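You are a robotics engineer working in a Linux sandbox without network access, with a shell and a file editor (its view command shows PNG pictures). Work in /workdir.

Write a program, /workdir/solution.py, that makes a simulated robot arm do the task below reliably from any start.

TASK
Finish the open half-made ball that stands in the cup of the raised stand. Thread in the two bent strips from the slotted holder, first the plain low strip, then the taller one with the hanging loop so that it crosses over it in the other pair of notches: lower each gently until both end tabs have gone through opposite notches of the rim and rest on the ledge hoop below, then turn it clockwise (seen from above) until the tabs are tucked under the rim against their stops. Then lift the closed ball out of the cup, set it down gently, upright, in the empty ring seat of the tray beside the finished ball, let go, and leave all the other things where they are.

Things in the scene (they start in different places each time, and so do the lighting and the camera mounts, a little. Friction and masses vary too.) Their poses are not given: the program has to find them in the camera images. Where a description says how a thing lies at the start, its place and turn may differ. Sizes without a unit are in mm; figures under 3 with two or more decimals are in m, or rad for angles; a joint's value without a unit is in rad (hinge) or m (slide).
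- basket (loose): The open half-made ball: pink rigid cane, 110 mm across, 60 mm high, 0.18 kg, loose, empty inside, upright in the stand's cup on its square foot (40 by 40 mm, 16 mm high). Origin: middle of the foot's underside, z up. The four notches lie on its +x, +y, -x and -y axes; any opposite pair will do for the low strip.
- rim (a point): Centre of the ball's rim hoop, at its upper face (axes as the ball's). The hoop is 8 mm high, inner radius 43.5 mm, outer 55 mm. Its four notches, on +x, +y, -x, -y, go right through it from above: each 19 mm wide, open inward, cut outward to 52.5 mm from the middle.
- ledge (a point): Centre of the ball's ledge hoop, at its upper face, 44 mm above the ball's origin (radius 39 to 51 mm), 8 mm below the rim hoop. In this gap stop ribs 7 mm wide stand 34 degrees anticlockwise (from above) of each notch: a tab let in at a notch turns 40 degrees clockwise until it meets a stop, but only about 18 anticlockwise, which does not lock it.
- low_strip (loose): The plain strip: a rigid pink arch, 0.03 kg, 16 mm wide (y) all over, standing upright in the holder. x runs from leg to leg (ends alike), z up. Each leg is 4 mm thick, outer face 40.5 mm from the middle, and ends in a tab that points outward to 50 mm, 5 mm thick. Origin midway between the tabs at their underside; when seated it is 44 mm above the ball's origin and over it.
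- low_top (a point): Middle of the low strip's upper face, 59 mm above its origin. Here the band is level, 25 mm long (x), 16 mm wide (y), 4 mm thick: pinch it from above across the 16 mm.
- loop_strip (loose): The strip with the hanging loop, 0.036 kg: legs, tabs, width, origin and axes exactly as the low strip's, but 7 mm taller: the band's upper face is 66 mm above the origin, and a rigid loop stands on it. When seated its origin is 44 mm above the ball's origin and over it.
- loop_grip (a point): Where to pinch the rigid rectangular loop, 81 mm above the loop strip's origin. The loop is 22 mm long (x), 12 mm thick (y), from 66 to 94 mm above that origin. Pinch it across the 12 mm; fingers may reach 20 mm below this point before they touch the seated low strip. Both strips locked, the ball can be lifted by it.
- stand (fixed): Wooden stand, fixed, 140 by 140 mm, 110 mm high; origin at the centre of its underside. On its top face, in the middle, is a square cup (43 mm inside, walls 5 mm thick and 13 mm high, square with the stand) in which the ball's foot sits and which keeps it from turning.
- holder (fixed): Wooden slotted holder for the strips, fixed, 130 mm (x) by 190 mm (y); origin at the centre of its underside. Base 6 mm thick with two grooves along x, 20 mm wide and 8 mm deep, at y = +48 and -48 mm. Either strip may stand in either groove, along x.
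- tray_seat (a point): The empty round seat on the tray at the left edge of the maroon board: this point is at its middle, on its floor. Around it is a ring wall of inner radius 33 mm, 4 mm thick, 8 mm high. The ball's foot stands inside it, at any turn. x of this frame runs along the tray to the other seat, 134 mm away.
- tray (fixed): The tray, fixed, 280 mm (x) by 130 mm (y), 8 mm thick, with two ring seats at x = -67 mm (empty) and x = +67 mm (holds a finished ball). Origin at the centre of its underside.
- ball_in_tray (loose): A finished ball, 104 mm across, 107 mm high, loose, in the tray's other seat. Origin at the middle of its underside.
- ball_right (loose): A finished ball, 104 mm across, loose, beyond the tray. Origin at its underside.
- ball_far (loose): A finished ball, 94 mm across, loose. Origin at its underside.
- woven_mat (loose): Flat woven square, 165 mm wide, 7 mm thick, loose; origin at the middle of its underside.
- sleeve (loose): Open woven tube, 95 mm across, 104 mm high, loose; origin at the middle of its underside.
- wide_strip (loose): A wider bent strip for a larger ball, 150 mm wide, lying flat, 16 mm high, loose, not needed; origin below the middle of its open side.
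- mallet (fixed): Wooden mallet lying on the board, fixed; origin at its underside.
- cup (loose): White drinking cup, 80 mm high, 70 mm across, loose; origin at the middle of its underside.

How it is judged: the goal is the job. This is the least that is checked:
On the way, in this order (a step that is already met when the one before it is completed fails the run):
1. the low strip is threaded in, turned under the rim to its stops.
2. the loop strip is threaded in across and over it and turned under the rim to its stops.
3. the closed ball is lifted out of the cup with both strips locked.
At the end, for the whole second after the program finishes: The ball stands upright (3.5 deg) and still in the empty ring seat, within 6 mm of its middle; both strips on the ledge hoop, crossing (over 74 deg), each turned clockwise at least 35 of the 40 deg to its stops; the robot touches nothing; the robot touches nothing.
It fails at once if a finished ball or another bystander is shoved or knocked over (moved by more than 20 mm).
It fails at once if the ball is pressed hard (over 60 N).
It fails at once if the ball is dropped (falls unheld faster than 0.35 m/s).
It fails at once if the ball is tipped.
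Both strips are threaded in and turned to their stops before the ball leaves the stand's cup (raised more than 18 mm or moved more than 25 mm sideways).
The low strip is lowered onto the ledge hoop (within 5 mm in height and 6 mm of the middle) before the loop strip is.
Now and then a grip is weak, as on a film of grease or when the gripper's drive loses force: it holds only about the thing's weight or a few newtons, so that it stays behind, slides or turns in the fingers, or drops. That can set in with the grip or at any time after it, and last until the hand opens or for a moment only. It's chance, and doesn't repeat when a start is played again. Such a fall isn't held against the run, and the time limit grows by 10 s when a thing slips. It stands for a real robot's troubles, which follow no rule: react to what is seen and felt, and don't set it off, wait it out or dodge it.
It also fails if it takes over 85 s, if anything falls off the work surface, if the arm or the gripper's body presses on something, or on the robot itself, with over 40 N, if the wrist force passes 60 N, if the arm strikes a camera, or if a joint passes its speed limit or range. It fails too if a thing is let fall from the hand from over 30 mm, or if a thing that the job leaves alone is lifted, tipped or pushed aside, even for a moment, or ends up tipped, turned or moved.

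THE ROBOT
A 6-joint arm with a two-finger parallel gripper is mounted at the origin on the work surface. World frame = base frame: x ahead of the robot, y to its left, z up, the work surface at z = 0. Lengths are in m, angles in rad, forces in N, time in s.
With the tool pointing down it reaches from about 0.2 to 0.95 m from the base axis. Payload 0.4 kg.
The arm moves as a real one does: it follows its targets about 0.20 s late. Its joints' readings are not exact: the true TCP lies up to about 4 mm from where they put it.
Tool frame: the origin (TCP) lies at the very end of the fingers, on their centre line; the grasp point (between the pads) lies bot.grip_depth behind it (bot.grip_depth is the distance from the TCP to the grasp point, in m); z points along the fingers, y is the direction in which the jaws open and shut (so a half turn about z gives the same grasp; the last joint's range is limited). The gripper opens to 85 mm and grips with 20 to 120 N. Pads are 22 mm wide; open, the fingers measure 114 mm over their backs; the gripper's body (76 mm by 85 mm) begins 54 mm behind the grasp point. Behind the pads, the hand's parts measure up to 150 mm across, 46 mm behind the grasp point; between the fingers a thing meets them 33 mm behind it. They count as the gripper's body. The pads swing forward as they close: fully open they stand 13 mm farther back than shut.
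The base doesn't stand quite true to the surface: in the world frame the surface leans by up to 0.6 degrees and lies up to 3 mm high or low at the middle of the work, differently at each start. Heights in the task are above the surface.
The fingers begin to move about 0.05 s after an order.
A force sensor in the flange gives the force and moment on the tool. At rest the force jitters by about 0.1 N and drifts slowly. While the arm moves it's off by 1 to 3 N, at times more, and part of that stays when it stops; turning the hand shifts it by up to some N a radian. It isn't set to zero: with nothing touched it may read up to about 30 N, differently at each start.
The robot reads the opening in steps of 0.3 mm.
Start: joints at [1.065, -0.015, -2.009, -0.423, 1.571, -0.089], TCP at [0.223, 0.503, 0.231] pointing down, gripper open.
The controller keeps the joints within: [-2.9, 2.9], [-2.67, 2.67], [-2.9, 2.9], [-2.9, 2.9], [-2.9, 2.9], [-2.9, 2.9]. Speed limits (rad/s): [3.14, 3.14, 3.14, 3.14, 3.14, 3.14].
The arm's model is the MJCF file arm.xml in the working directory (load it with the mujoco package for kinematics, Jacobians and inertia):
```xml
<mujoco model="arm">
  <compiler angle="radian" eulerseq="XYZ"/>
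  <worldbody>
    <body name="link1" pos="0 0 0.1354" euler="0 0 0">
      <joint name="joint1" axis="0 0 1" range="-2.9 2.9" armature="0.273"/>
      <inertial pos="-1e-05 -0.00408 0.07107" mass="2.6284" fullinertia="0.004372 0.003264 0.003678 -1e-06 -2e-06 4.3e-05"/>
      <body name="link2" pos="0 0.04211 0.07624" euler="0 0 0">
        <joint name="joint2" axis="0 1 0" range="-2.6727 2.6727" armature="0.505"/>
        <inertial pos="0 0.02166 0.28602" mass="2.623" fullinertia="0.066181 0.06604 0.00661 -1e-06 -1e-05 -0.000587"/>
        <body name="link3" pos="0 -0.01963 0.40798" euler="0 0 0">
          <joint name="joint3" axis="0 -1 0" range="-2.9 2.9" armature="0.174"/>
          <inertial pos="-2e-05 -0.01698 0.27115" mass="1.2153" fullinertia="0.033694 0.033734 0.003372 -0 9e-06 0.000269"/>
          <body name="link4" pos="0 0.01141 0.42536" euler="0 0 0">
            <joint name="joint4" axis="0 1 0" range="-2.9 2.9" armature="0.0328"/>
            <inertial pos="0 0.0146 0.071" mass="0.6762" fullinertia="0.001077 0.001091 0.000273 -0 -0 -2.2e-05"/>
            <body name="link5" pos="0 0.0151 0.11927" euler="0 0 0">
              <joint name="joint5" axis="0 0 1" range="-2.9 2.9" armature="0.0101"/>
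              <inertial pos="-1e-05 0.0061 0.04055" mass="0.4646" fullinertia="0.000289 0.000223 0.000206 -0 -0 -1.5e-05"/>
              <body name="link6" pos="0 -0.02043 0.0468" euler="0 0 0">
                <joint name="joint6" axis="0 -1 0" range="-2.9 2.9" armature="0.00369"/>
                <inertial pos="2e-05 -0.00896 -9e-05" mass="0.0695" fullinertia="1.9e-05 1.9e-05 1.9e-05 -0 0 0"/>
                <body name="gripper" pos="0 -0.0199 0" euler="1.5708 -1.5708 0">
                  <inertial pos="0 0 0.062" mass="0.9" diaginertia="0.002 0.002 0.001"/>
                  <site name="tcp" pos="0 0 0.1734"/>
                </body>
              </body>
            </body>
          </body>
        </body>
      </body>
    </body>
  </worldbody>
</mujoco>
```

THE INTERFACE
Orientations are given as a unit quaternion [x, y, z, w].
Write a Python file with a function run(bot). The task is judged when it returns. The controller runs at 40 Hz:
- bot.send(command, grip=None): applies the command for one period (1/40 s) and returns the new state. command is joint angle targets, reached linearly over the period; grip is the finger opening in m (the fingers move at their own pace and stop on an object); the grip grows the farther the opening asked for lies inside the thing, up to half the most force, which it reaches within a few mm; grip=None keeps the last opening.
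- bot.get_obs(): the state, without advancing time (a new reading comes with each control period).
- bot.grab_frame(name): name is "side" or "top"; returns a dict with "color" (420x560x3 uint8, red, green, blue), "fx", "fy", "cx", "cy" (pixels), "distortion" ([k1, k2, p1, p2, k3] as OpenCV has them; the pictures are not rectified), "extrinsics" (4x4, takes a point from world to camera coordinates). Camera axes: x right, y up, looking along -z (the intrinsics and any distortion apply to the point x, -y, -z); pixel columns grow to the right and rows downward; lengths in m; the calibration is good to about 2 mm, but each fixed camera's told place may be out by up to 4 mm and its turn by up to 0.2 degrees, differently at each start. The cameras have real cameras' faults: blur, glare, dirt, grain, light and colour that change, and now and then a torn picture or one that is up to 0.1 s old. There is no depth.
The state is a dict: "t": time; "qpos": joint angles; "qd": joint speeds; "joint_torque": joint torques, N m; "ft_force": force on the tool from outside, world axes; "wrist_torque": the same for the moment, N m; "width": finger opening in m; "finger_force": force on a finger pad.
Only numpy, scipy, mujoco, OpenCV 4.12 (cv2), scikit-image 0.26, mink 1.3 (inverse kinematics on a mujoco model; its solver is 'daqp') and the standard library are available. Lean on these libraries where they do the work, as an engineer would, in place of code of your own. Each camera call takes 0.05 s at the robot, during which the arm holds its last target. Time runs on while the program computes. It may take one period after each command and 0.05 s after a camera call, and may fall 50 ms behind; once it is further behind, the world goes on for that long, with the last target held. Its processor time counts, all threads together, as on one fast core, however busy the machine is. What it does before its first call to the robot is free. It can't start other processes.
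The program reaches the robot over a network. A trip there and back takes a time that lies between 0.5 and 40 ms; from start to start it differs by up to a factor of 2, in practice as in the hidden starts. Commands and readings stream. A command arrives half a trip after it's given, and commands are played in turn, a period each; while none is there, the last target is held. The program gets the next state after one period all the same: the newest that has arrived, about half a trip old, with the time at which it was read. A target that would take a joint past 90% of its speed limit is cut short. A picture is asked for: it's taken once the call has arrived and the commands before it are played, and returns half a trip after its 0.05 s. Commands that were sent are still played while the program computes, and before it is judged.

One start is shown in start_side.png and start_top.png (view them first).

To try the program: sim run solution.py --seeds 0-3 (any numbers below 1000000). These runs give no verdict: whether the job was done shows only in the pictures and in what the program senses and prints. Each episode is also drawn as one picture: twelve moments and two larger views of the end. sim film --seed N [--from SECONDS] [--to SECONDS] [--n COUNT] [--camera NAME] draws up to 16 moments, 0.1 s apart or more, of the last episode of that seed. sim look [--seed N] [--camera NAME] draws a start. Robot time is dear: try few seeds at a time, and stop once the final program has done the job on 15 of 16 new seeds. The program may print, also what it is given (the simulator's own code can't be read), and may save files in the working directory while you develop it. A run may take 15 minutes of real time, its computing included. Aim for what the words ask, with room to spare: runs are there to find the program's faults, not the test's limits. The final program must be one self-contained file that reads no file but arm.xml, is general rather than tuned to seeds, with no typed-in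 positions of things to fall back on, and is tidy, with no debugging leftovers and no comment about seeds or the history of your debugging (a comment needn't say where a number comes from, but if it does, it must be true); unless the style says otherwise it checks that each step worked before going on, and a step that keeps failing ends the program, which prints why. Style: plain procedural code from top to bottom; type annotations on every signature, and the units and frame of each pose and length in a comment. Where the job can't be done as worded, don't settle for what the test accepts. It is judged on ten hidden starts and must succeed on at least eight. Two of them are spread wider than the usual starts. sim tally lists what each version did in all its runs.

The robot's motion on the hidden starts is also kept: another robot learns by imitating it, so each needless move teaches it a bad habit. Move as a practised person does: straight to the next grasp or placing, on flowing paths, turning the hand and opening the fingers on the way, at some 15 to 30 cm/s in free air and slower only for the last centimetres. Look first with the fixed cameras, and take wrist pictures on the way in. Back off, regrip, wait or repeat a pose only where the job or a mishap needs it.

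View /workdir/start_side.png

View /workdir/start_top.png

```bash
cd /workdir; ls -la; cat arm.xml; sim --help; nproc; python -V
```

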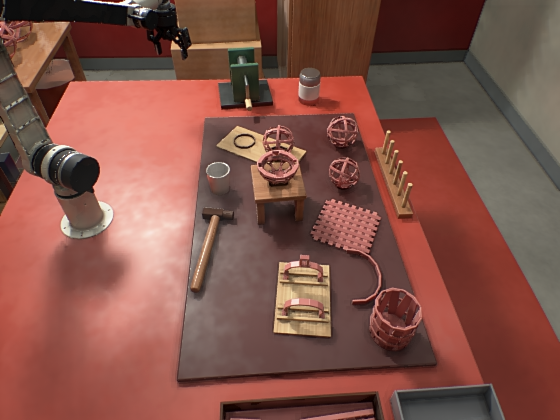

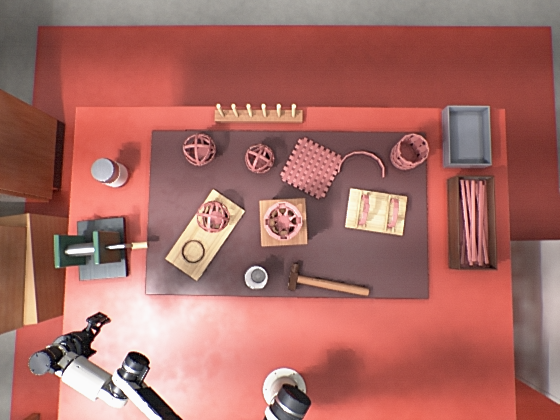

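```text
total 600
drwxr-xr-x  3 agent agent   4096 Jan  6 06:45 .
drwxr-xr-x 23 root  root    4096 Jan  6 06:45 ..
-rw-r--r--  1 agent agent   2070 Jan  1  1970 arm.xml
drwxr-xr-x  2 agent agent   4096 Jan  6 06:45 pics
-rw-r--r--  1 agent agent 263216 Jan  1  1970 start_side.png
-rw-r--r--  1 agent agent 328037 Jan  1  1970 start_top.png
<mujoco model="arm">
  <compiler angle="radian" eulerseq="XYZ"/>
  <worldbody>
    <body name="link1" pos="0 0 0.1354" euler="0 0 0">
      <joint name="joint1" axis="0 0 1" range="-2.9 2.9" armature="0.273"/>
      <inertial pos="-1e-05 -0.00408 0.07107" mass="2.6284" fullinertia="0.004372 0.003264 0.003678 -1e-06 -2e-06 4.3e-05"/>
      <body name="link2" pos="0 0.04211 0.07624" euler="0 0 0">
        <joint name="joint2" axis="0 1 0" range="-2.6727 2.6727" armature="0.505"/>
        <inertial pos="0 0.02166 0.28602" mass="2.623" fullinertia="0.066181 0.06604 0.00661 -1e-06 -1e-05 -0.000587"/>
        <body name="link3" pos="0 -0.01963 0.40798" euler="0 0 0">
          <joint name="joint3" axis="0 -1 0" range="-2.9 2.9" armature="0.174"/>
          <inertial pos="-2e-05 -0.01698 0.27115" mass="1.2153" fullinertia="0.033694 0.033734 0.003372 -0 9e-06 0.000269"/>
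          <body name="link4" pos="0 0.01141 0.42536" euler="0 0 0">
            <joint name="joint4" axis="0 1 0" range="-2.9 2.9" armature="0.0328"/>
            <inertial pos="0 0.0146 0.071" mass="0.6762" fullinertia="0.001077 0.001091 0.000273 -0 -0 -2.2e-05"/>
            <body name="link5" pos="0 0.0151 0.11927" euler="0 0 0">
              <joint name="joint5" axis="0 0 1" range="-2.9 2.9" armature="0.0101"/>
              <inertial pos="-1e-05 0.0061 0.04055" mass="0.4646" fullinertia="0.000289 0.000223 0.000206 -0 -0 -1.5e-05"/>
              <body name="link6" pos="0 -0.02043 0.0468" euler="0 0 0">
                <joint name="joint6" axis="0 -1 0" range="-2.9 2.9" armature="0.00369"/>
                <inertial pos="2e-05 -0.00896 -9e-05" mass="0.0695" fullinertia="1.9e-05 1.9e-05 1.9e-05 -0 0 0"/>
                <body name="gripper" pos="0 -0.0199 0" euler="1.5708 -1.5708 0">
                  <inertial pos="0 0 0.062" mass="0.9" diaginertia="0.002 0.002 0.001"/>
                  <site name="tcp" pos="0 0 0.1734"/>
                </body>
              </body>
            </body>
          </body>
        </body>
      </body>
    </body>
  </worldbody>
</mujoco>usage: sim [-h] {run,look,film,tally} ...

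positional arguments:
  {run,look,film,tally}

options:
  -h, --help            show this help message and exit
4
Python 3.13.15
```

```bash
cd /workdir; sim run --help; sim look --help; sim film --help; sim tally --help; ls pics
python -c "
import cv2
for n,b in (('side',(190,110,420,350)),('top',(150,130,420,300))):
    im=cv2.imread(f'start_{n}.png'); c=im[b[1]:b[3],b[0]:b[2]]
    cv2.imwrite(f'/tmp/z_{n}.png',cv2.resize(c,None,fx=5,fy=5,interpolation=cv2.INTER_CUBIC))
"
```

View /tmp/z_side.png

View /tmp/z_top.png

```text
usage: sim run [-h] [--seeds SEEDS] [--film] program

positional arguments:
  program

options:
  -h, --help     show this help message and exit
  --seeds SEEDS
  --film
usage: sim look [-h] [--seed SEED] [--camera CAMERA]

options:
  -h, --help       show this help message and exit
  --seed SEED
  --camera CAMERA
usage: sim film [-h] [--seed SEED] [--from START] [--to STOP] [--n N]
                [--camera CAMERA]

options:
  -h, --help       show this help message and exit
  --seed SEED
  --from START
  --to STOP
  --n N
  --camera CAMERA
usage: sim tally [-h] [program]

positional arguments:
  program

options:
  -h, --help  show this help message and exit
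```

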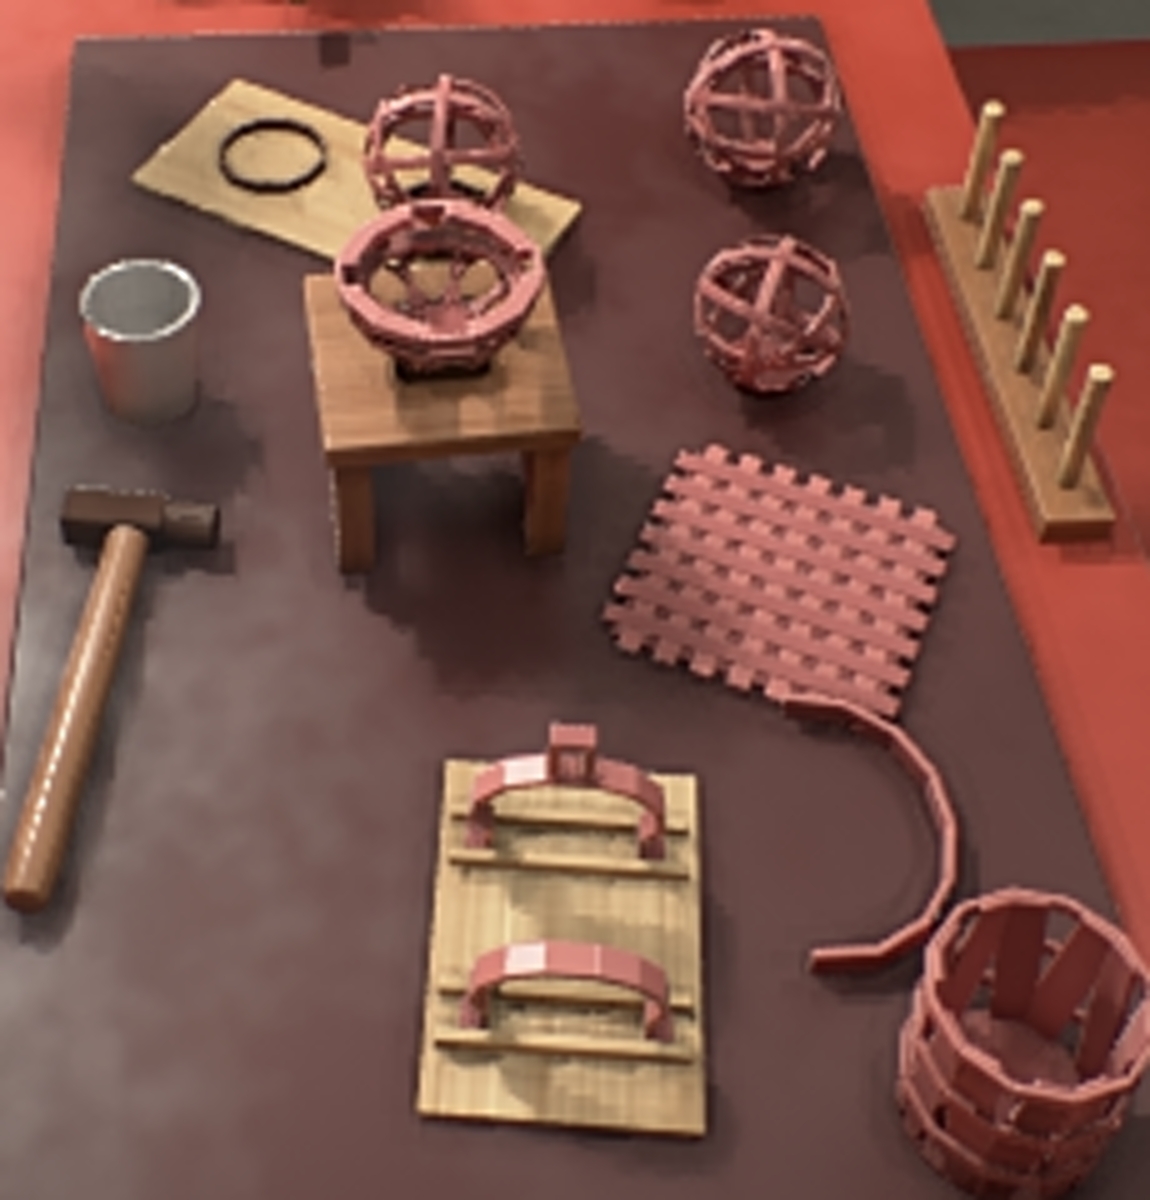

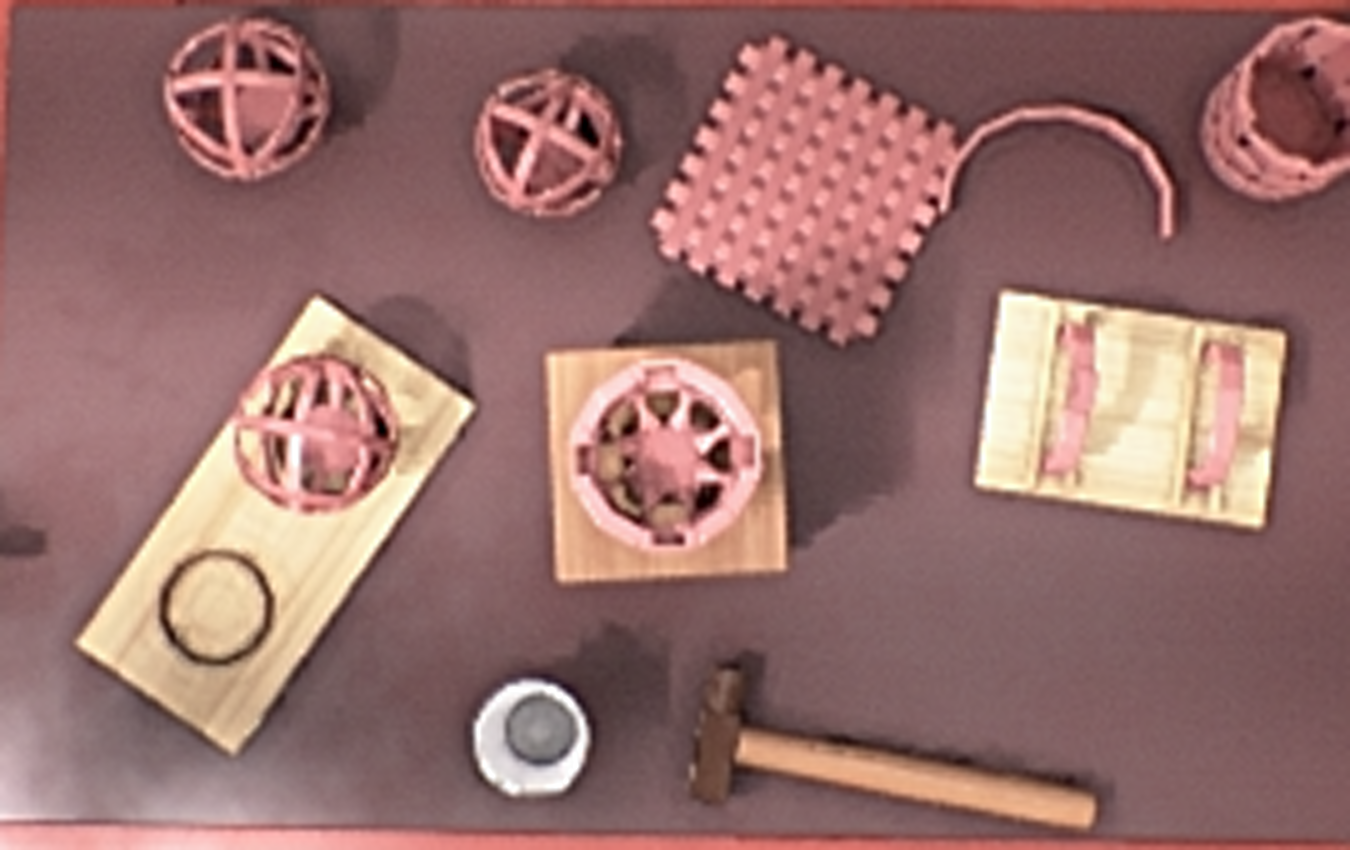

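```bash
cd /workdir; mkdir -p dev data; cat > dev/cap.py <<'E'
import pickle, time, numpy as np, os
def run(bot):
    o=bot.get_obs()
    fr={n:[bot.grab_frame(n) for _ in range(4)] for n in ('top','side')}
    print(bot.grip_depth, o, bot.get_obs()['t'], [a for a in dir(bot) if a[0]!='_'])
    for n in fr: print({k:v for k,v in fr[n][0].items() if k!='color'})
    pickle.dump((o,fr),open(f'data/cap_{time.time():.3f}.pkl','wb'))
E
time sim run dev/cap.py --seeds 0-1; ls data pics
```

```text
seed 0: ran (1.9 s)
  peaks (forces smoothed over 0.04 s; joint_speed as a share of its limit): {'wrist_N': 0.01, 'joint_speed': 0.0}
  printed:
    0.0187 {'t': 0.0, 'qpos': array([ 1.06530135, -0.01504713, -2.01220368, -0.41892403,  1.57291052,
           -0.08920325]), 'qd': array([ 0.00057214, -0.00103784, -0.00129485, -0.00103394, -0.00158988,
           -0.00039211]), 'joint_torque': array([-1.86897068e-02, -1.69364423e+01,  1.35451510e+01, -2.81566236e+00,
           -5.50662674e-03,  4.61536034e-03]), 'ft_force': array([  8.35632173,  16.17136311, -27.09408201]), 'wrist_torque': array([ 0.39659285, -0.49243029, -0.1708332 ]), 'finger_force': 0.0, 'width': 0.08544900000000001} 0.5917 ['Unreachable', 'get_obs', 'grab_frame', 'grip_depth', 'send']
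    {'fx': 381.2375, 'fy': 380.76500000000004, 'cx': 283.7525, 'cy': 210.59375, 'distortion': array([-0.05472,  0.05893, -0.00073,  0.0007 , -0.01938]), 'extrinsics': array([[-0.00592558, -0.9999769 , -0.00333031, -0.01695395],
           [ 0.99571641, -0.00620757,  0.09225128, -0.58011245],
           [-0.09226983, -0.0027694 ,  0.99573019, -1.22233524],
           [ 0.        ,  0.        ,  0.        ,  1.        ]])}
    {'fx': 419.3, 'fy': 419.3, 'cx': 281.16249999999997, 'cy': 184.29999999999998, 'distortion': array([ 0.16, -0.22,  0.  ,  0.  ,  0.  ]), 'extrinsics': array([[ 0.99373135, -0.11159955,  0.00659881, -0.57234024],
           [ 0.07035106,  0.67012761,  0.7389044 , -0.12718668],
           [-0.08688344, -0.73380823,  0.67377796, -1.1931561 ],
           [ 0.        ,  0.        ,  0.        ,  1.        ]])}
seed 1: ran (1.9 s)
  peaks (forces smoothed over 0.04 s; joint_speed as a share of its limit): {'wrist_N': 0.01, 'joint_speed': 0.0}
  printed:
    0.0187 {'t': 0.0, 'qpos': array([ 1.06651132, -0.01506993, -2.00879303, -0.41885148,  1.57360393,
           -0.0891991 ]), 'qd': array([-0.00028005, -0.0001021 , -0.00049336,  0.00045707,  0.00163559,
            0.00091487]), 'joint_torque': array([-9.62798151e-02, -1.68189936e+01,  1.62630972e+01, -2.85311158e+00,
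           -2.28795701e-02,  1.07400644e-02]), 'ft_force': array([  2.43871565, -15.33783828,  -6.98444951]), 'wrist_torque': array([-0.1623411 ,  0.06707909, -0.19322526]), 'finger_force': 0.0, 'width': 0.08544900000000001} 0.5917 ['Unreachable', 'get_obs', 'grab_frame', 'grip_depth', 'send']
    {'fx': 381.2375, 'fy': 380.76500000000004, 'cx': 283.7525, 'cy': 210.59375, 'distortion': array([-0.05472,  0.05893, -0.00073,  0.0007 , -0.01938]), 'extrinsics': array([[-2.05072249e-02, -9.99789611e-01,  4.32786717e-04,
             2.20070793e-03],
           [ 9.95492791e-01, -2.03789966e-02,  9.26218139e-02,
            -5.77036723e-01],
           [-9.25935075e-02,  2.33025243e-03,  9.95701267e-01,
            -1.24392648e+00],
           [ 0.00000000e+00,  0.00000000e+00,  0.00000000e+00,
             1.00000000e+00]])}
    {'fx': 419.3, 'fy': 419.3, 'cx': 281.16249999999997, 'cy': 184.29999999999998, 'distortion': array([ 0.16, -0.22,  0.  ,  0.  ,  0.  ]), 'extrinsics': array([[ 0.9905421 , -0.13430129, -0.02809835, -0.56222953],
           [ 0.11262259,  0.67884205,  0.72559605, -0.15565416],
           [-0.07837415, -0.72189794,  0.68754699, -1.1967541 ],
           [ 0.        ,  0.        ,  0.        ,  1.        ]])}
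2 run
data:
cap_1799217956.264.pkl
cap_1799217956.874.pkl

pics:

real	0m9.890s
user	0m0.034s
sys	0m0.008s
```

```bash
cd /workdir; sed -i '/print/d' dev/cap.py; sim run dev/cap.py --seeds 2-19 | grep -v peaks | tail -3; i=0; for f in $(ls data/cap_1*.pkl); do mv $f data/s$i.pkl; i=$((i+1)); done; ls data
python -c "
import cv2,pickle,numpy as np
for n,b in (('side',(150,90,450,380)),('top',(120,110,450,320))):
    ims=[]
    for i in range(20):
        o,fr=pickle.load(open(f'data/s{i}.pkl','rb')); im=fr[n][0]['color'][...,::-1]
        ims.append(im[b[1]:b[3],b[0]:b[2]])
    cv2.imwrite(f'/tmp/all_{n}.png',np.vstack([np.hstack(ims[k:k+5]) for k in range(0,20,5)]))
"
```

View /tmp/all_side.png

View /tmp/all_top.png

```text
seed 18: ran (1.86 s)
seed 19: ran (1.88 s)
18 run
s0.pkl
s1.pkl
s10.pkl
s11.pkl
s12.pkl
s13.pkl
s14.pkl
s15.pkl
s16.pkl
s17.pkl
s18.pkl
s19.pkl
s2.pkl
s3.pkl
s4.pkl
s5.pkl
s6.pkl
s7.pkl
s8.pkl
s9.pkl
```

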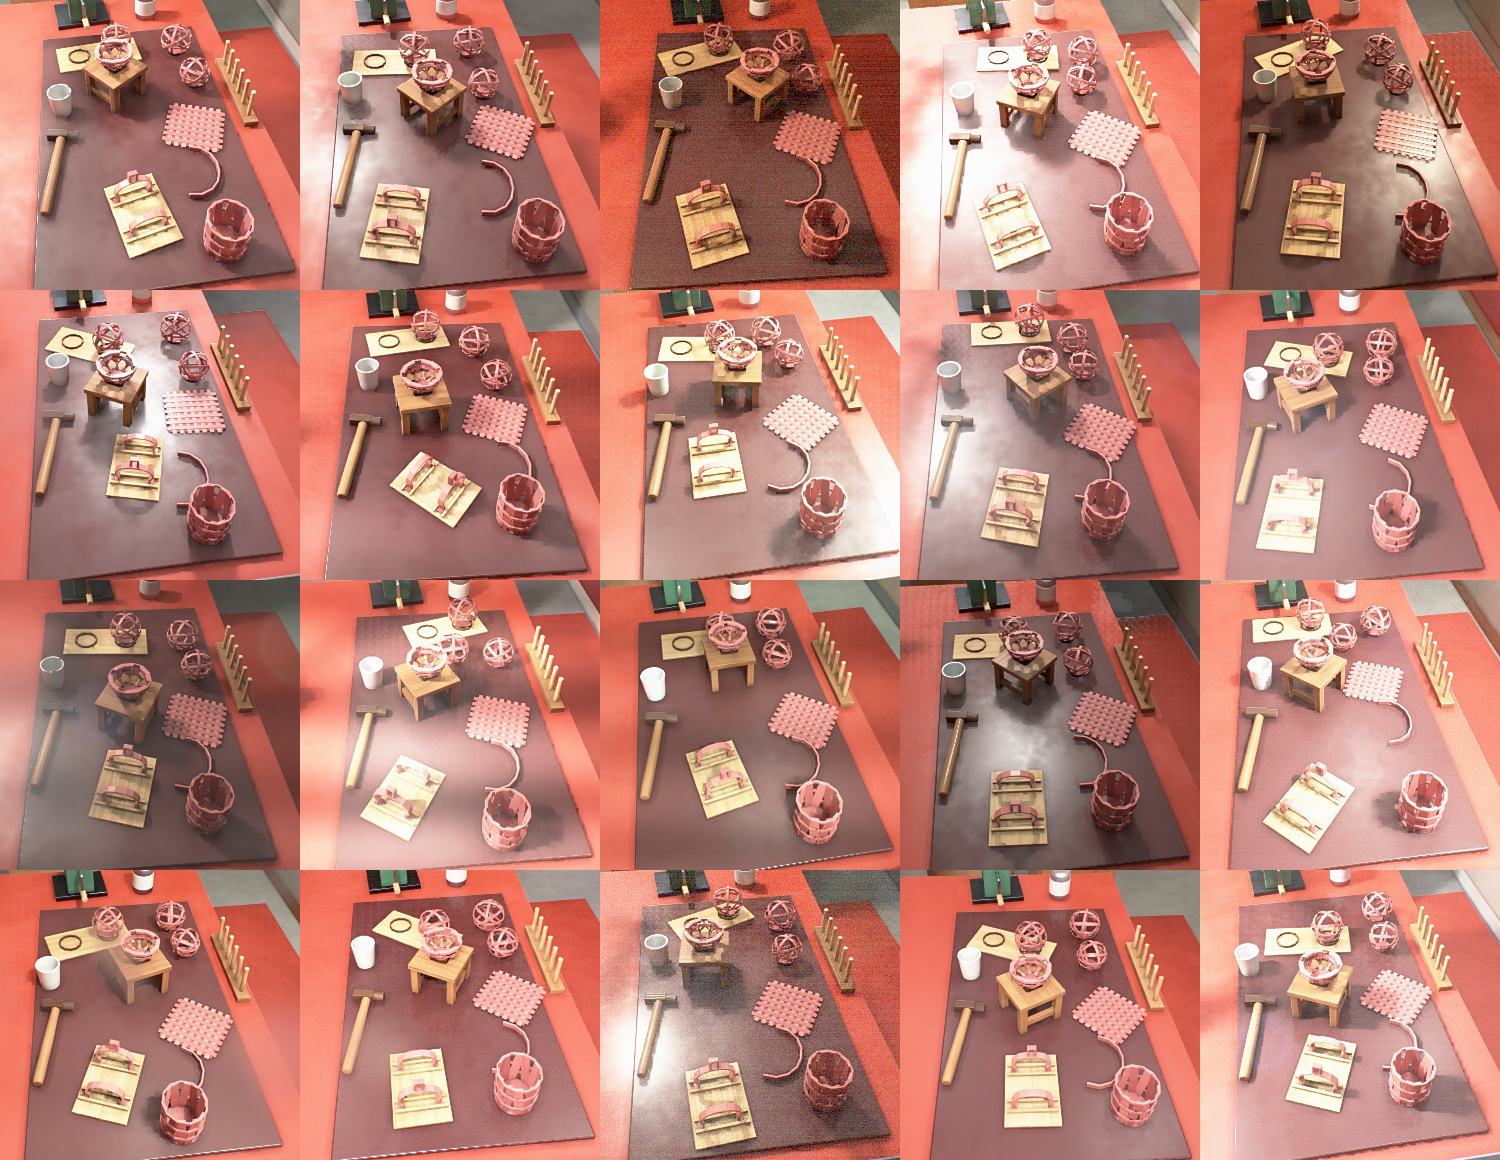

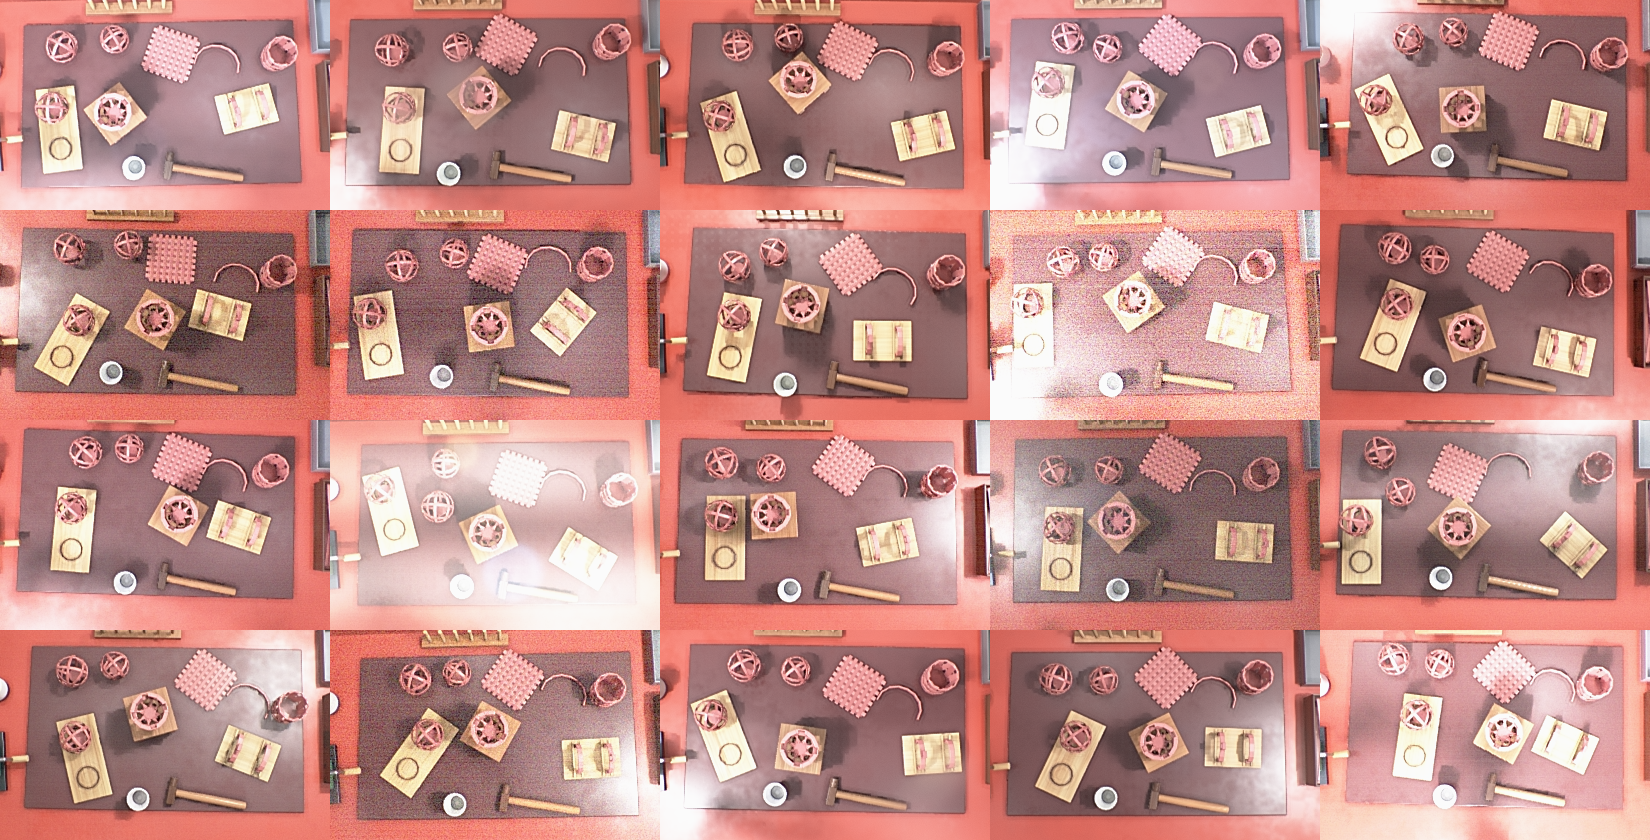

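```bash
cd /workdir; cat > dev/u.py <<'E'
import pickle,numpy as np,cv2
def load(i):
    o,fr=pickle.load(open(f'/workdir/data/s{i}.pkl','rb')); out={}
    for n in fr:
        f=dict(fr[n][0]); f['color']=np.mean([g['color'] for g in fr[n]],0).astype(np.float32); out[n]=f
    return out,fr
def proj(f,P):
    P=np.asarray(P,float); E=f['extrinsics']; c=P@E[:3,:3].T+E[:3,3]
    x=c[...,0]/-c[...,2]; y=c[...,1]/c[...,2]; k1,k2,p1,p2,k3=f['distortion']; r=x*x+y*y
    g=1+r*(k1+r*(k2+r*k3))
    return np.stack([f['fx']*(x*g+2*p1*x*y+p2*(r+2*x*x))+f['cx'],f['fy']*(y*g+p1*(r+2*y*y)+2*p2*x*y)+f['cy']],-1)
E
cd dev; python -c "
from u import *
rows=[]
for i in (0,7,12,18):
    F,fr=load(i)
    for n in F: print(i,n,np.linalg.inv(F[n]['extrinsics'])[:3,3].round(3),[round(float(g['color'].mean()),1) for g in fr[n]], np.std(fr[n][0]['color']*1.-fr[n][1]['color']).round(1))
    r=[]
    for P in ([0.53,-0.25,0.03],[0.56,0.1,0.12]):
      for n in ('side','top'):
        u=proj(F[n],P).astype(int)
        r.append(cv2.resize(F[n]['color'][u[1]-50:u[1]+50,u[0]-50:u[0]+50,::-1],None,fx=5,fy=5,interpolation=cv2.INTER_CUBIC))
    rows.append(np.hstack(r))
cv2.imwrite('/tmp/a.png',np.vstack(rows))
"; sim look --seed 7 --camera foo; sim look --seed 7
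```

View /tmp/a.png

```text
0 top [ 0.459 -0.007  1.292] [166.2, 166.2, 166.3, 166.2] 1.8
0 side [ 0.481 -0.834  0.92 ] [144.8, 144.7, 144.7, 145.0] 5.2
7 top [ 0.442 -0.026  1.274] [139.8, 139.7, 139.7, 139.8] 2.0
7 side [ 0.452 -0.861  0.916] [162.7, 161.8, 162.2, 161.8] 4.9
12 top [0.46  0.008 1.283] [149.5, 149.5, 149.4, 149.5] 4.7
12 side [ 0.452 -0.828  0.94 ] [129.1, 130.2, 130.6, 128.8] 18.6
18 top [ 0.473 -0.022  1.291] [127.2, 127.2, 127.2, 127.2] 1.7
18 side [ 0.468 -0.853  0.92 ] [137.6, 137.4, 137.6, 137.3] 0.5
picture: /workdir/dev/pics/look_2.png
[ WARN:0@0.263] global loadsave.cpp:1063 imwrite_ Unsupported depth image for selected encoder is fallbacked to CV_8U.
refused: cameras: side, top
```

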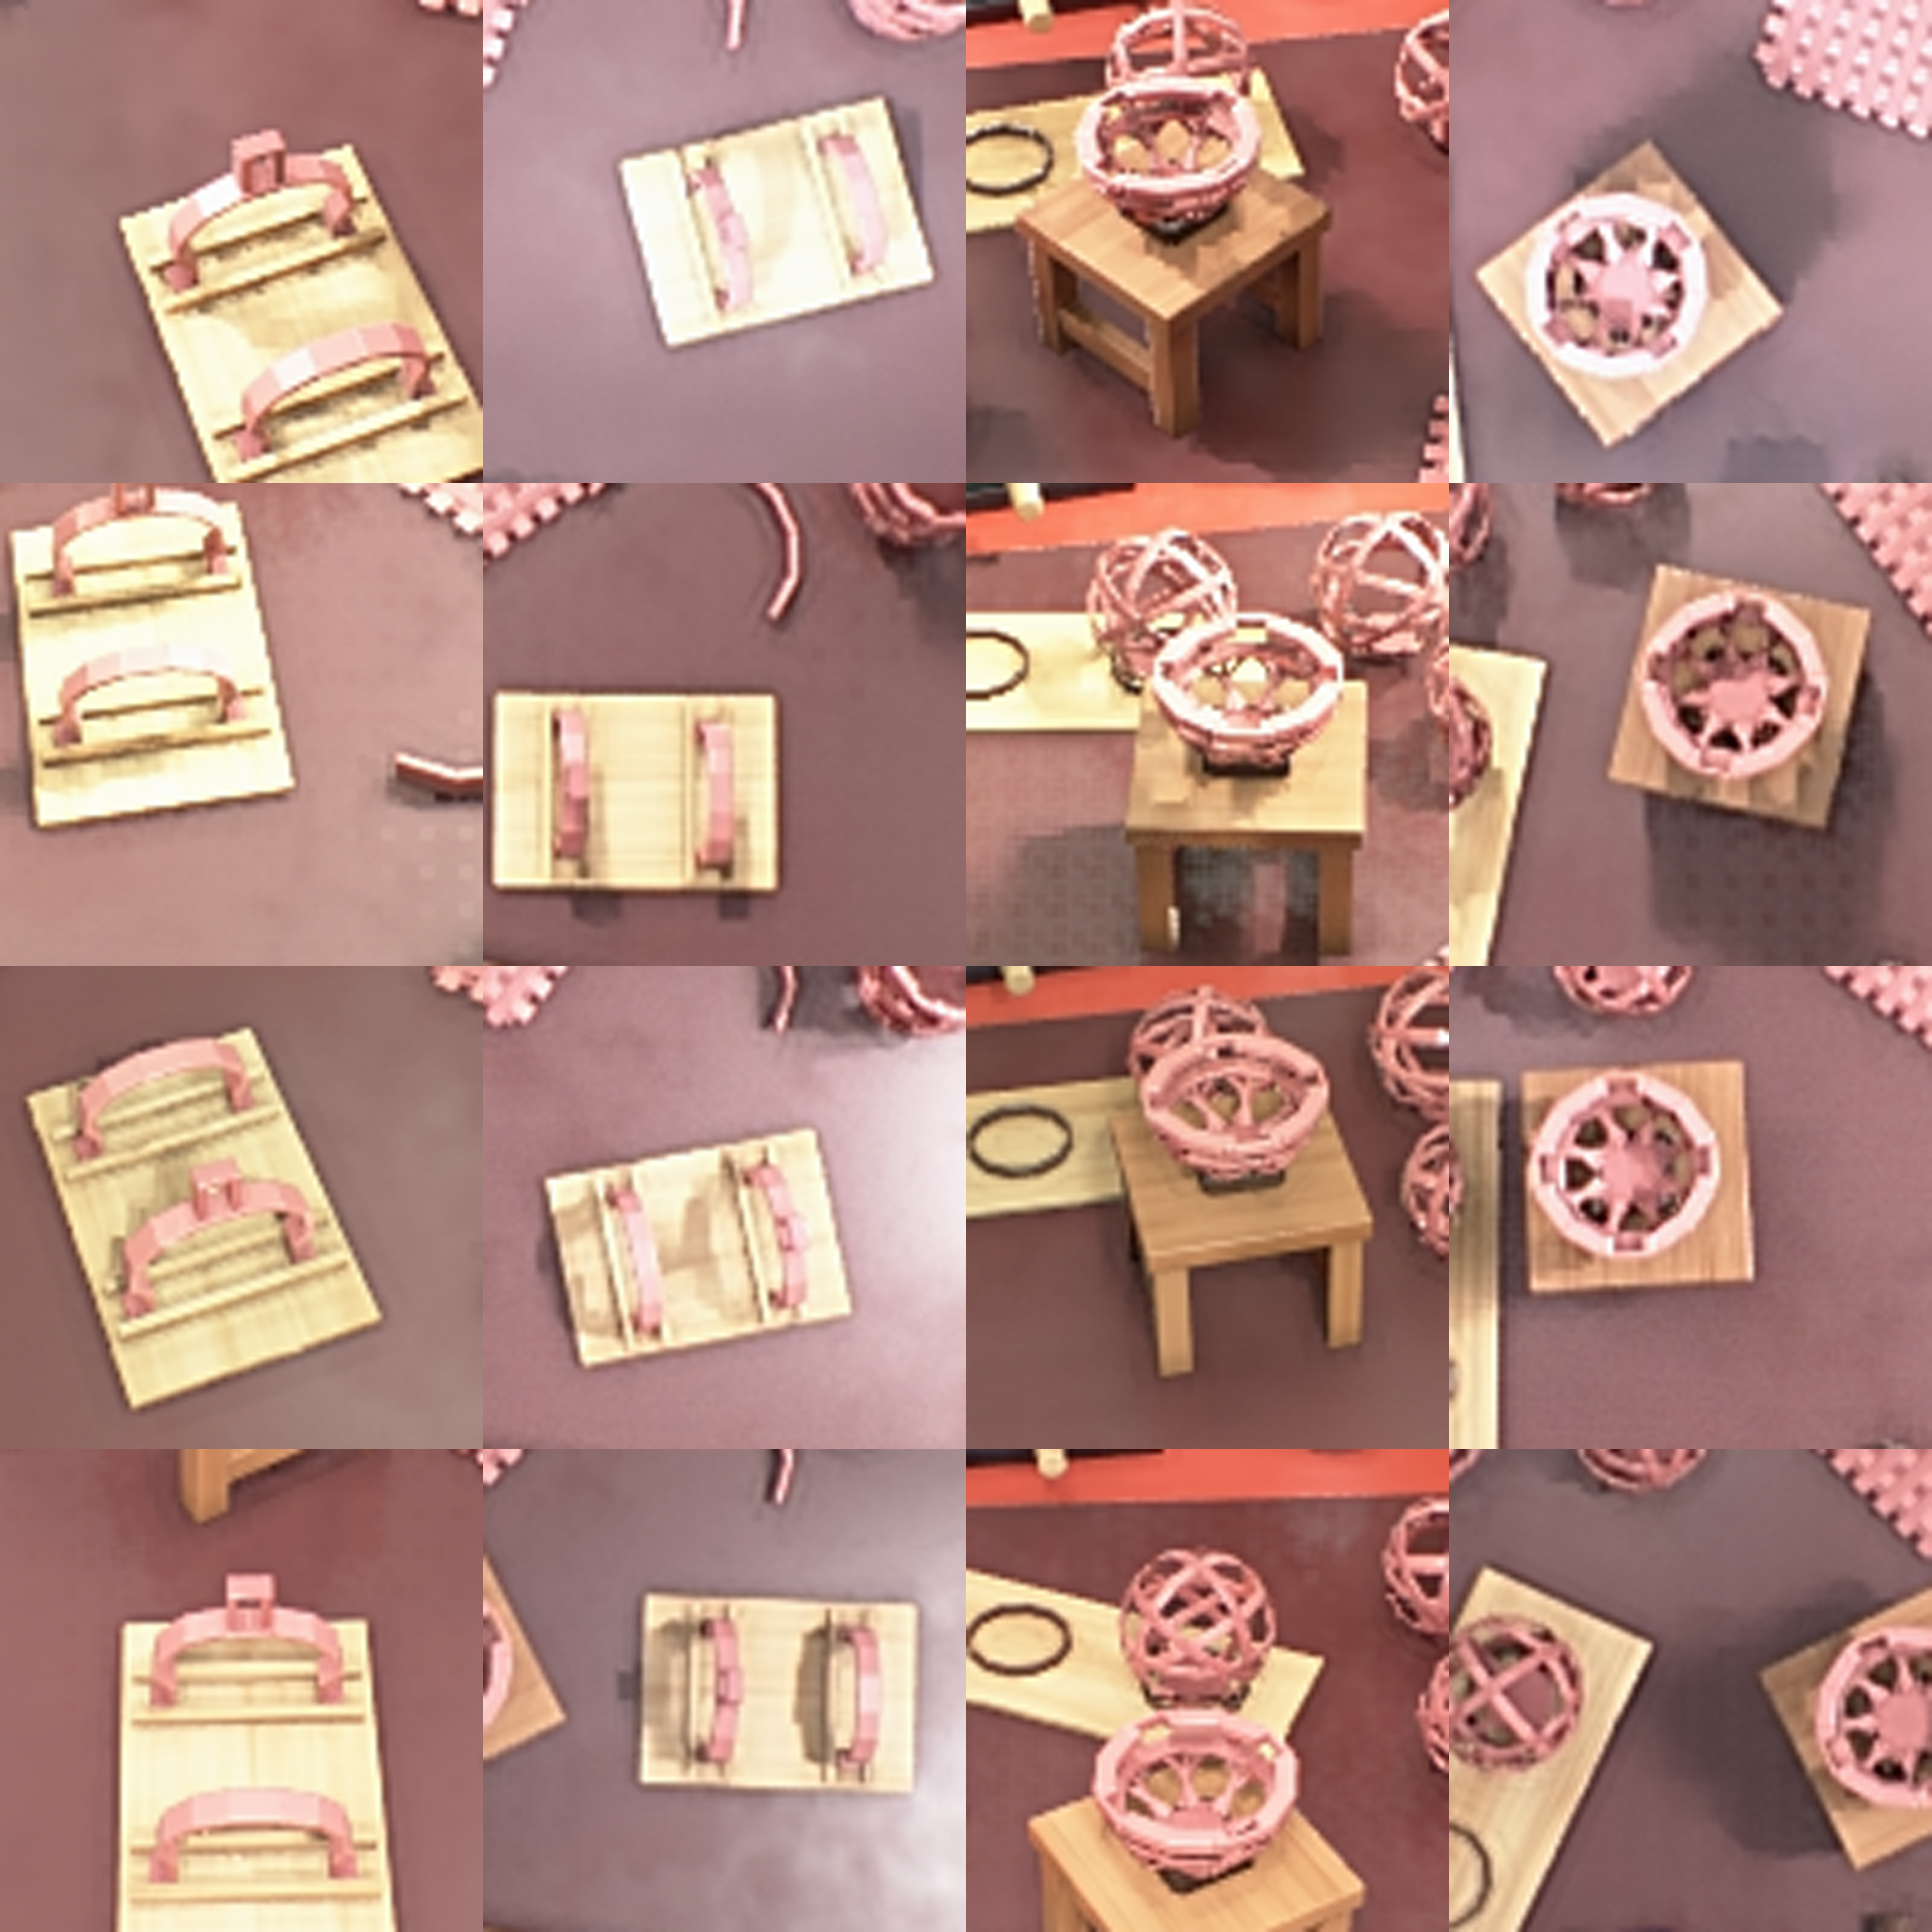

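```bash
cd /workdir/dev; rm -rf pics; cat > v.py <<'E'
import numpy as np, cv2, time
from scipy.spatial.transform import Rotation
from scipy.optimize import least_squares
from u import load, proj as project
def rot_z(a):
    c,s=np.cos(a),np.sin(a); return np.array([[c,-s,0],[s,c,0],[0,0,1.]])
def sample(img,uv):
    sh=uv.shape[:-1]; m=uv.reshape(-1,sh[-1],2).astype(np.float32)
    o=cv2.remap(img,m,None,cv2.INTER_LINEAR,borderMode=cv2.BORDER_REPLICATE)
    return o.reshape(sh+img.shape[2:])
CELL=0.004; N=300; MID=np.array([0.55,0.0])
def plan_edges(f,z):
    g=(np.arange(N)-(N-1)/2)*CELL
    P=np.stack([*np.meshgrid(g+MID[0],g+MID[1]),np.full((N,N),z)],-1)
    im=cv2.GaussianBlur(sample(f['color'],project(f,P)),(0,0),1.0)
    out=0
    for ch,fl in ((im[...,1],4.),(im[...,1]-im[...,2],2.)):
        d=np.dstack([cv2.Sobel(ch,-1,1,0),cv2.Sobel(ch,-1,0,1)])/8
        out=out+0.5*d/np.sqrt((d*d).sum(-1,keepdims=True)+fl*fl)
    return out.astype(np.float32)
def find_rect(E,size,excl=()):
    best=(-9,)
    a,b=(int(round(s/2/CELL)) for s in size); c=(N-1)/2
    for ang in np.arange(-90,90 if a!=b else 0,3.):
        M=cv2.getRotationMatrix2D((c,c),ang,1); R=M[:,:2].astype(np.float32)
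        W=cv2.transform(cv2.warpAffine(E,M,(N,N)),R)
        gx=cv2.blur(W[...,0],(1,2*b+1)); gy=cv2.blur(W[...,1],(2*a+1,1))
        s=[gx[b:-b,:-2*a],-gx[b:-b,2*a:],gy[:-2*b,a:-a],-gy[2*b:,a:-a]]
        sc=sum(s)/4+np.minimum(np.minimum(s[0],s[1]),np.minimum(s[2],s[3]))
        _,v,_,loc=cv2.minMaxLoc(sc)
        if v>best[0]: best=(v,MID+R.T@(np.array(loc)+[a,b]-c)*CELL,np.radians(ang))
    return best
def rect_edges(size,z,step=0.005):
    P=[];T=[]
    for k in range(4):
        R=rot_z(k*np.pi/2); a,b=size[k%2]/2,size[1-k%2]/2
        for y in np.arange(-b+0.006,b-0.005,step): P.append(R@[a,y,z]); T.append(R@[0,1,0])
    return np.array(P),np.array(T)
def circ_edges(r,z,n=48):
    a=np.arange(n)*2*np.pi/n
    return np.c_[r*np.cos(a),r*np.sin(a),np.full(n,z)],np.c_[-np.sin(a),np.cos(a),0*a]
def fit_edges(f,edges,pose,reaches=(3,2,1.5),free=(0,1,3)):
    P,T=edges; pose=np.array(pose,float); free=list(free)
    for reach in reaches:
        def px(p,Q=P): return project(f,Q@rot_z(p[3]).T+p[:3])
        u=px(pose); t=px(pose,P+T*1e-3)-u; t/=np.linalg.norm(t,axis=1,keepdims=True); n=t[:,::-1]*[1,-1]
        s=np.arange(-reach-1,reach+1.01,0.25)
        prof=sum(sample(f['color'],u[:,None]+n[:,None]*s[:,None]+k*t[:,None]) for k in (-1,0,1))/3
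        g=np.linalg.norm(prof[:,4:]-prof[:,:-4],axis=-1); s=s[2:-2]
        k=np.argmax(g*np.exp(-0.5*(s/reach/1.2)**2),1); pk=g[np.arange(len(k)),k]
        w=np.clip(g-0.6*pk[:,None],0,None)*(np.abs(s-s[k,None])<=1.0)+1e-9
        d=(w*s).sum(1)/w.sum(1); wt=pk/(pk+20)
        J=np.stack([((px(pose+np.eye(4)[i]*1e-4)-u)*n).sum(1)/1e-4 for i in free],1)
        x=np.zeros(len(free))
        for it in range(8):
            r=d-J@x; ww=wt/(1+(r/(0.25*reach))**2)
            x=np.linalg.lstsq(J*np.sqrt(ww)[:,None],d*np.sqrt(ww),rcond=None)[0]
        pose[free]+=x
    return pose,np.median(np.abs(d-J@x)),d-J@x
if __name__=='__main__':
    np.set_printoptions(precision=1,suppress=True,linewidth=200)
    import pickle; res={}
    for i in range(20):
        F,_=load(i); t=time.time(); top=F['top']; E0=plan_edges(top,0.007); E1=plan_edges(top,0.11); line=f'{i:2d} '; res[i]={}
        for nm,E,size,z in (('tray',E0,(.28,.13),.008),('hold',E0,(.13,.19),.006),('stand',E1,(.14,.14),.11)):
            v,xy,a=find_rect(E,size)
            ed=rect_edges(size,z)
            p,e,_=fit_edges(top,ed,[*xy,0,a]); q,e2,_=fit_edges(F['side'],ed,p,(4,3,2,1.5))
            sc=np.array([1e3,1e3,1e3,57.3]); res[i][nm]=(p,q)
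            line+=f'{nm} {v:.2f} {(p*sc)[[0,1,3]]} {e:.2f} d{((q-p)*sc)[[0,1,3]]} {e2:.2f} | '
        print(line,round(time.time()-t,2))
    pickle.dump(res,open('res.pkl','wb'))
E
OMP_NUM_THREADS=1 python v.py
```

```text
 0 tray 1.80 [492.1 347.    5.9] 0.38 d[3.4 4.1 0.5] 0.41 | hold 1.79 [ 547.  -289.2   13.4] 0.39 d[ 5.7  0.5 -0.8] 0.32 | stand 1.85 [533.  143.8 -52.7] 0.32 d[ 6.3  2.5 -0.4] 0.12 |  0.44
 1 tray 1.82 [487.6 285.8  -3.5] 0.39 d[-7.7 14.1 -0.4] 0.54 | hold 1.88 [ 463.5 -315.4  -13.4] 0.29 d[-4.7  6.8 -0.1] 0.34 | stand 1.72 [583.2  25.9 -50.8] 0.26 d[-3.8 11.7 -0. ] 0.34 |  0.41
 2 tray 1.79 [464.4 321.5  19.1] 0.28 d[-6.2  9.  -0.3] 0.37 | hold 1.87 [ 475.3 -330.6   13.4] 0.36 d[-2.1  4.7 -0.2] 0.38 | stand 1.86 [636.4  80.  -47.8] 0.25 d[-2.1  7.6 -0.3] 0.19 |  0.45
 3 tray 1.59 [562.6 330.2  -7.3] 0.49 d[-3.1  5.9 -4.2] 1.11 | hold 1.87 [ 465.1 -298.8   13.2] 0.32 d[ 1.1  5.2 -0. ] 0.28 | stand 1.86 [561.   37.2 -31.7] 0.22 d[-0.1 12.4  0.2] 0.22 |  0.46
 4 tray 1.86 [488.6 330.1  26.7] 0.28 d[2.5 6.3 0.7] 0.25 | hold 1.91 [ 485.7 -300.2  -11.7] 0.34 d[ 0.5  6.9 -0.2] 0.15 | stand 1.86 [524.2  73.3 -85.8] 0.18 d[1.2 6.9 0.5] 0.29 |  0.34
 5 tray 1.90 [480.8 286.2 -28.1] 0.41 d[ 1.6 14.8  0.3] 0.61 | hold 1.84 [ 571.3 -213.1  -14.1] 0.34 d[ 2.5 10.9  0.1] 0.21 | stand 1.88 [545.2   7.2 -29.6] 0.24 d[ 2.7 13.5  0.3] 0.19 |  0.28
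 6 tray 1.81 [497.5 367.5   9.9] 0.39 d[ 5.5 17.8 -0.4] 0.42 | hold 1.86 [ 549.  -252.9   50.4] 0.42 d[ 6.  13.1 -0.8] 0.48 | stand 1.89 [528.2  -5.2 -82.1] 0.24 d[ 2.8 15.9 -0.1] 0.69 |  0.28
 7 tray 1.84 [484.6 303.9  -8.8] 0.35 d[-4.5 15.2  0.2] 0.40 | hold 1.90 [ 486.8 -189.5    1.2] 0.30 d[-2.4 10.3 -0.1] 0.45 | stand 1.86 [583.3  71.8 -10.8] 0.23 d[-0.7 15.4  0.7] 0.37 |  0.27
 8 tray 0.75 [ 587.8 -342.9  -14. ] 0.36 d[-6.2  7.5 -1.5] 0.76 | hold 1.56 [ 524.5 -296.2  -15. ] 0.49 d[-6.9 10.8  0.1] 0.28 | stand 1.85 [608.9  51.5 -55.7] 0.40 d[-7.7 10.3 -0.5] 0.15 |  0.27
 9 tray 1.88 [518.5 271.3 -18.3] 0.28 d[ 2.9  8.2 -0.5] 0.34 | hold 1.80 [ 443.8 -306.   -11.2] 0.41 d[-0.3  7.5  0.1] 0.47 | stand 1.86 [497.3  22.3 -69.7] 0.25 d[0.2 9.5 0.4] 0.32 |  0.41
10 tray 1.87 [515.8 285.3  -3.5] 0.38 d[-4.8 17.5 -0.5] 0.55 | hold 1.88 [ 539.5 -276.6  -16.6] 0.34 d[-4.2 11.4 -0. ] 0.33 | stand 1.87 [567.4 -65.4 -27.9] 0.26 d[-4.3 15.2 -0.4] 0.23 |  0.44
11 tray 1.02 [614.5 357.8  15.1] 0.28 d[ 5.  14.  -0.8] 0.30 | hold 1.05 [ 449.6 -296.9  -30. ] 0.69 d[ 5.2  7.4 -1.8] 0.34 | stand 1.81 [528.9  20.6 -65.9] 0.22 d[-0.4  9.   0.3] 0.25 |  0.44
12 tray 1.87 [519.8 311.4   0.7] 0.23 d[-4.8 11.9  1.2] 0.40 | hold 1.87 [ 508.4 -232.2   11.2] 0.28 d[-0.8  7.2  0.7] 0.43 | stand 1.88 [584.9 139.  -86.2] 0.22 d[-1.  -1.9 -1.1] 0.31 |  0.41
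13 tray 1.57 [487.1 307.2  -3.1] 0.26 d[-9.8  9.2 -1.1] 0.40 | hold 1.88 [ 505.  -310.8   -4.5] 0.26 d[-8.3  4.2 -0.1] 0.26 | stand 1.73 [568.9 104.2 -46.3] 0.19 d[-5.9  9.  -0.3] 0.24 |  0.42
14 tray 1.86 [474.9 390.7   1.5] 0.24 d[1.8 0.  1.2] 0.47 | hold 1.84 [ 480.5 -321.5  -40.4] 0.45 d[ 1.3  3.7 -0.5] 0.23 | stand 1.77 [526.4  59.9 -40.5] 0.19 d[ 7.1 -0.4  0.8] 0.34 |  0.42
15 tray 1.86 [471.8 275.3  14.9] 0.31 d[0.8 4.8 1.1] 0.48 | hold 1.86 [ 496.3 -278.   -20.9] 0.14 d[-1.2  3.2  0.1] 0.26 | stand 1.82 [611.1  49.  -73.6] 0.15 d[0.  6.  0.3] 0.19 |  0.42
16 tray 1.87 [520.2 256.3 -35.9] 0.32 d[ 1.1 11.3  0.6] 0.52 | hold 1.62 [ 489.7 -323.4    2.4] 0.33 d[5.6 9.2 0. ] 0.47 | stand 1.89 [578.1  11.  -30.4] 0.32 d[-0.3  2.4 -0.4] 0.46 |  0.41
17 tray 1.70 [540.1 347.7  23. ] 0.26 d[ 2.4 12.1 -0.6] 0.31 | hold 1.87 [ 494.2 -351.8    4.6] 0.25 d[3.9 1.  0.1] 0.26 | stand 1.87 [501.2  80.2  -6.8] 0.22 d[3.5 9.3 0.3] 0.34 |  0.39
18 tray 1.86 [503.7 259.2 -24.5] 0.34 d[-3.4 12.2  0.1] 0.43 | hold 1.85 [ 533.8 -288.8   -2. ] 0.12 d[-4.1  3.2 -0.1] 0.31 | stand 1.87 [544.2 -35.6 -63.7] 0.16 d[ 1.4 -2.1  0.7] 0.31 |  0.4
19 tray 1.38 [528.5 230.4  -5.5] 0.44 d[ 3.8 16.2  0.4] 0.45 | hold 1.35 [ 514.8 -269.1  -21.9] 0.63 d[-0.8  9.7 -0.9] 0.51 | stand 1.89 [540.7 -57.1 -26.7] 0.37 d[-6.1  4.  -0.3] 0.30 |  0.41
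```

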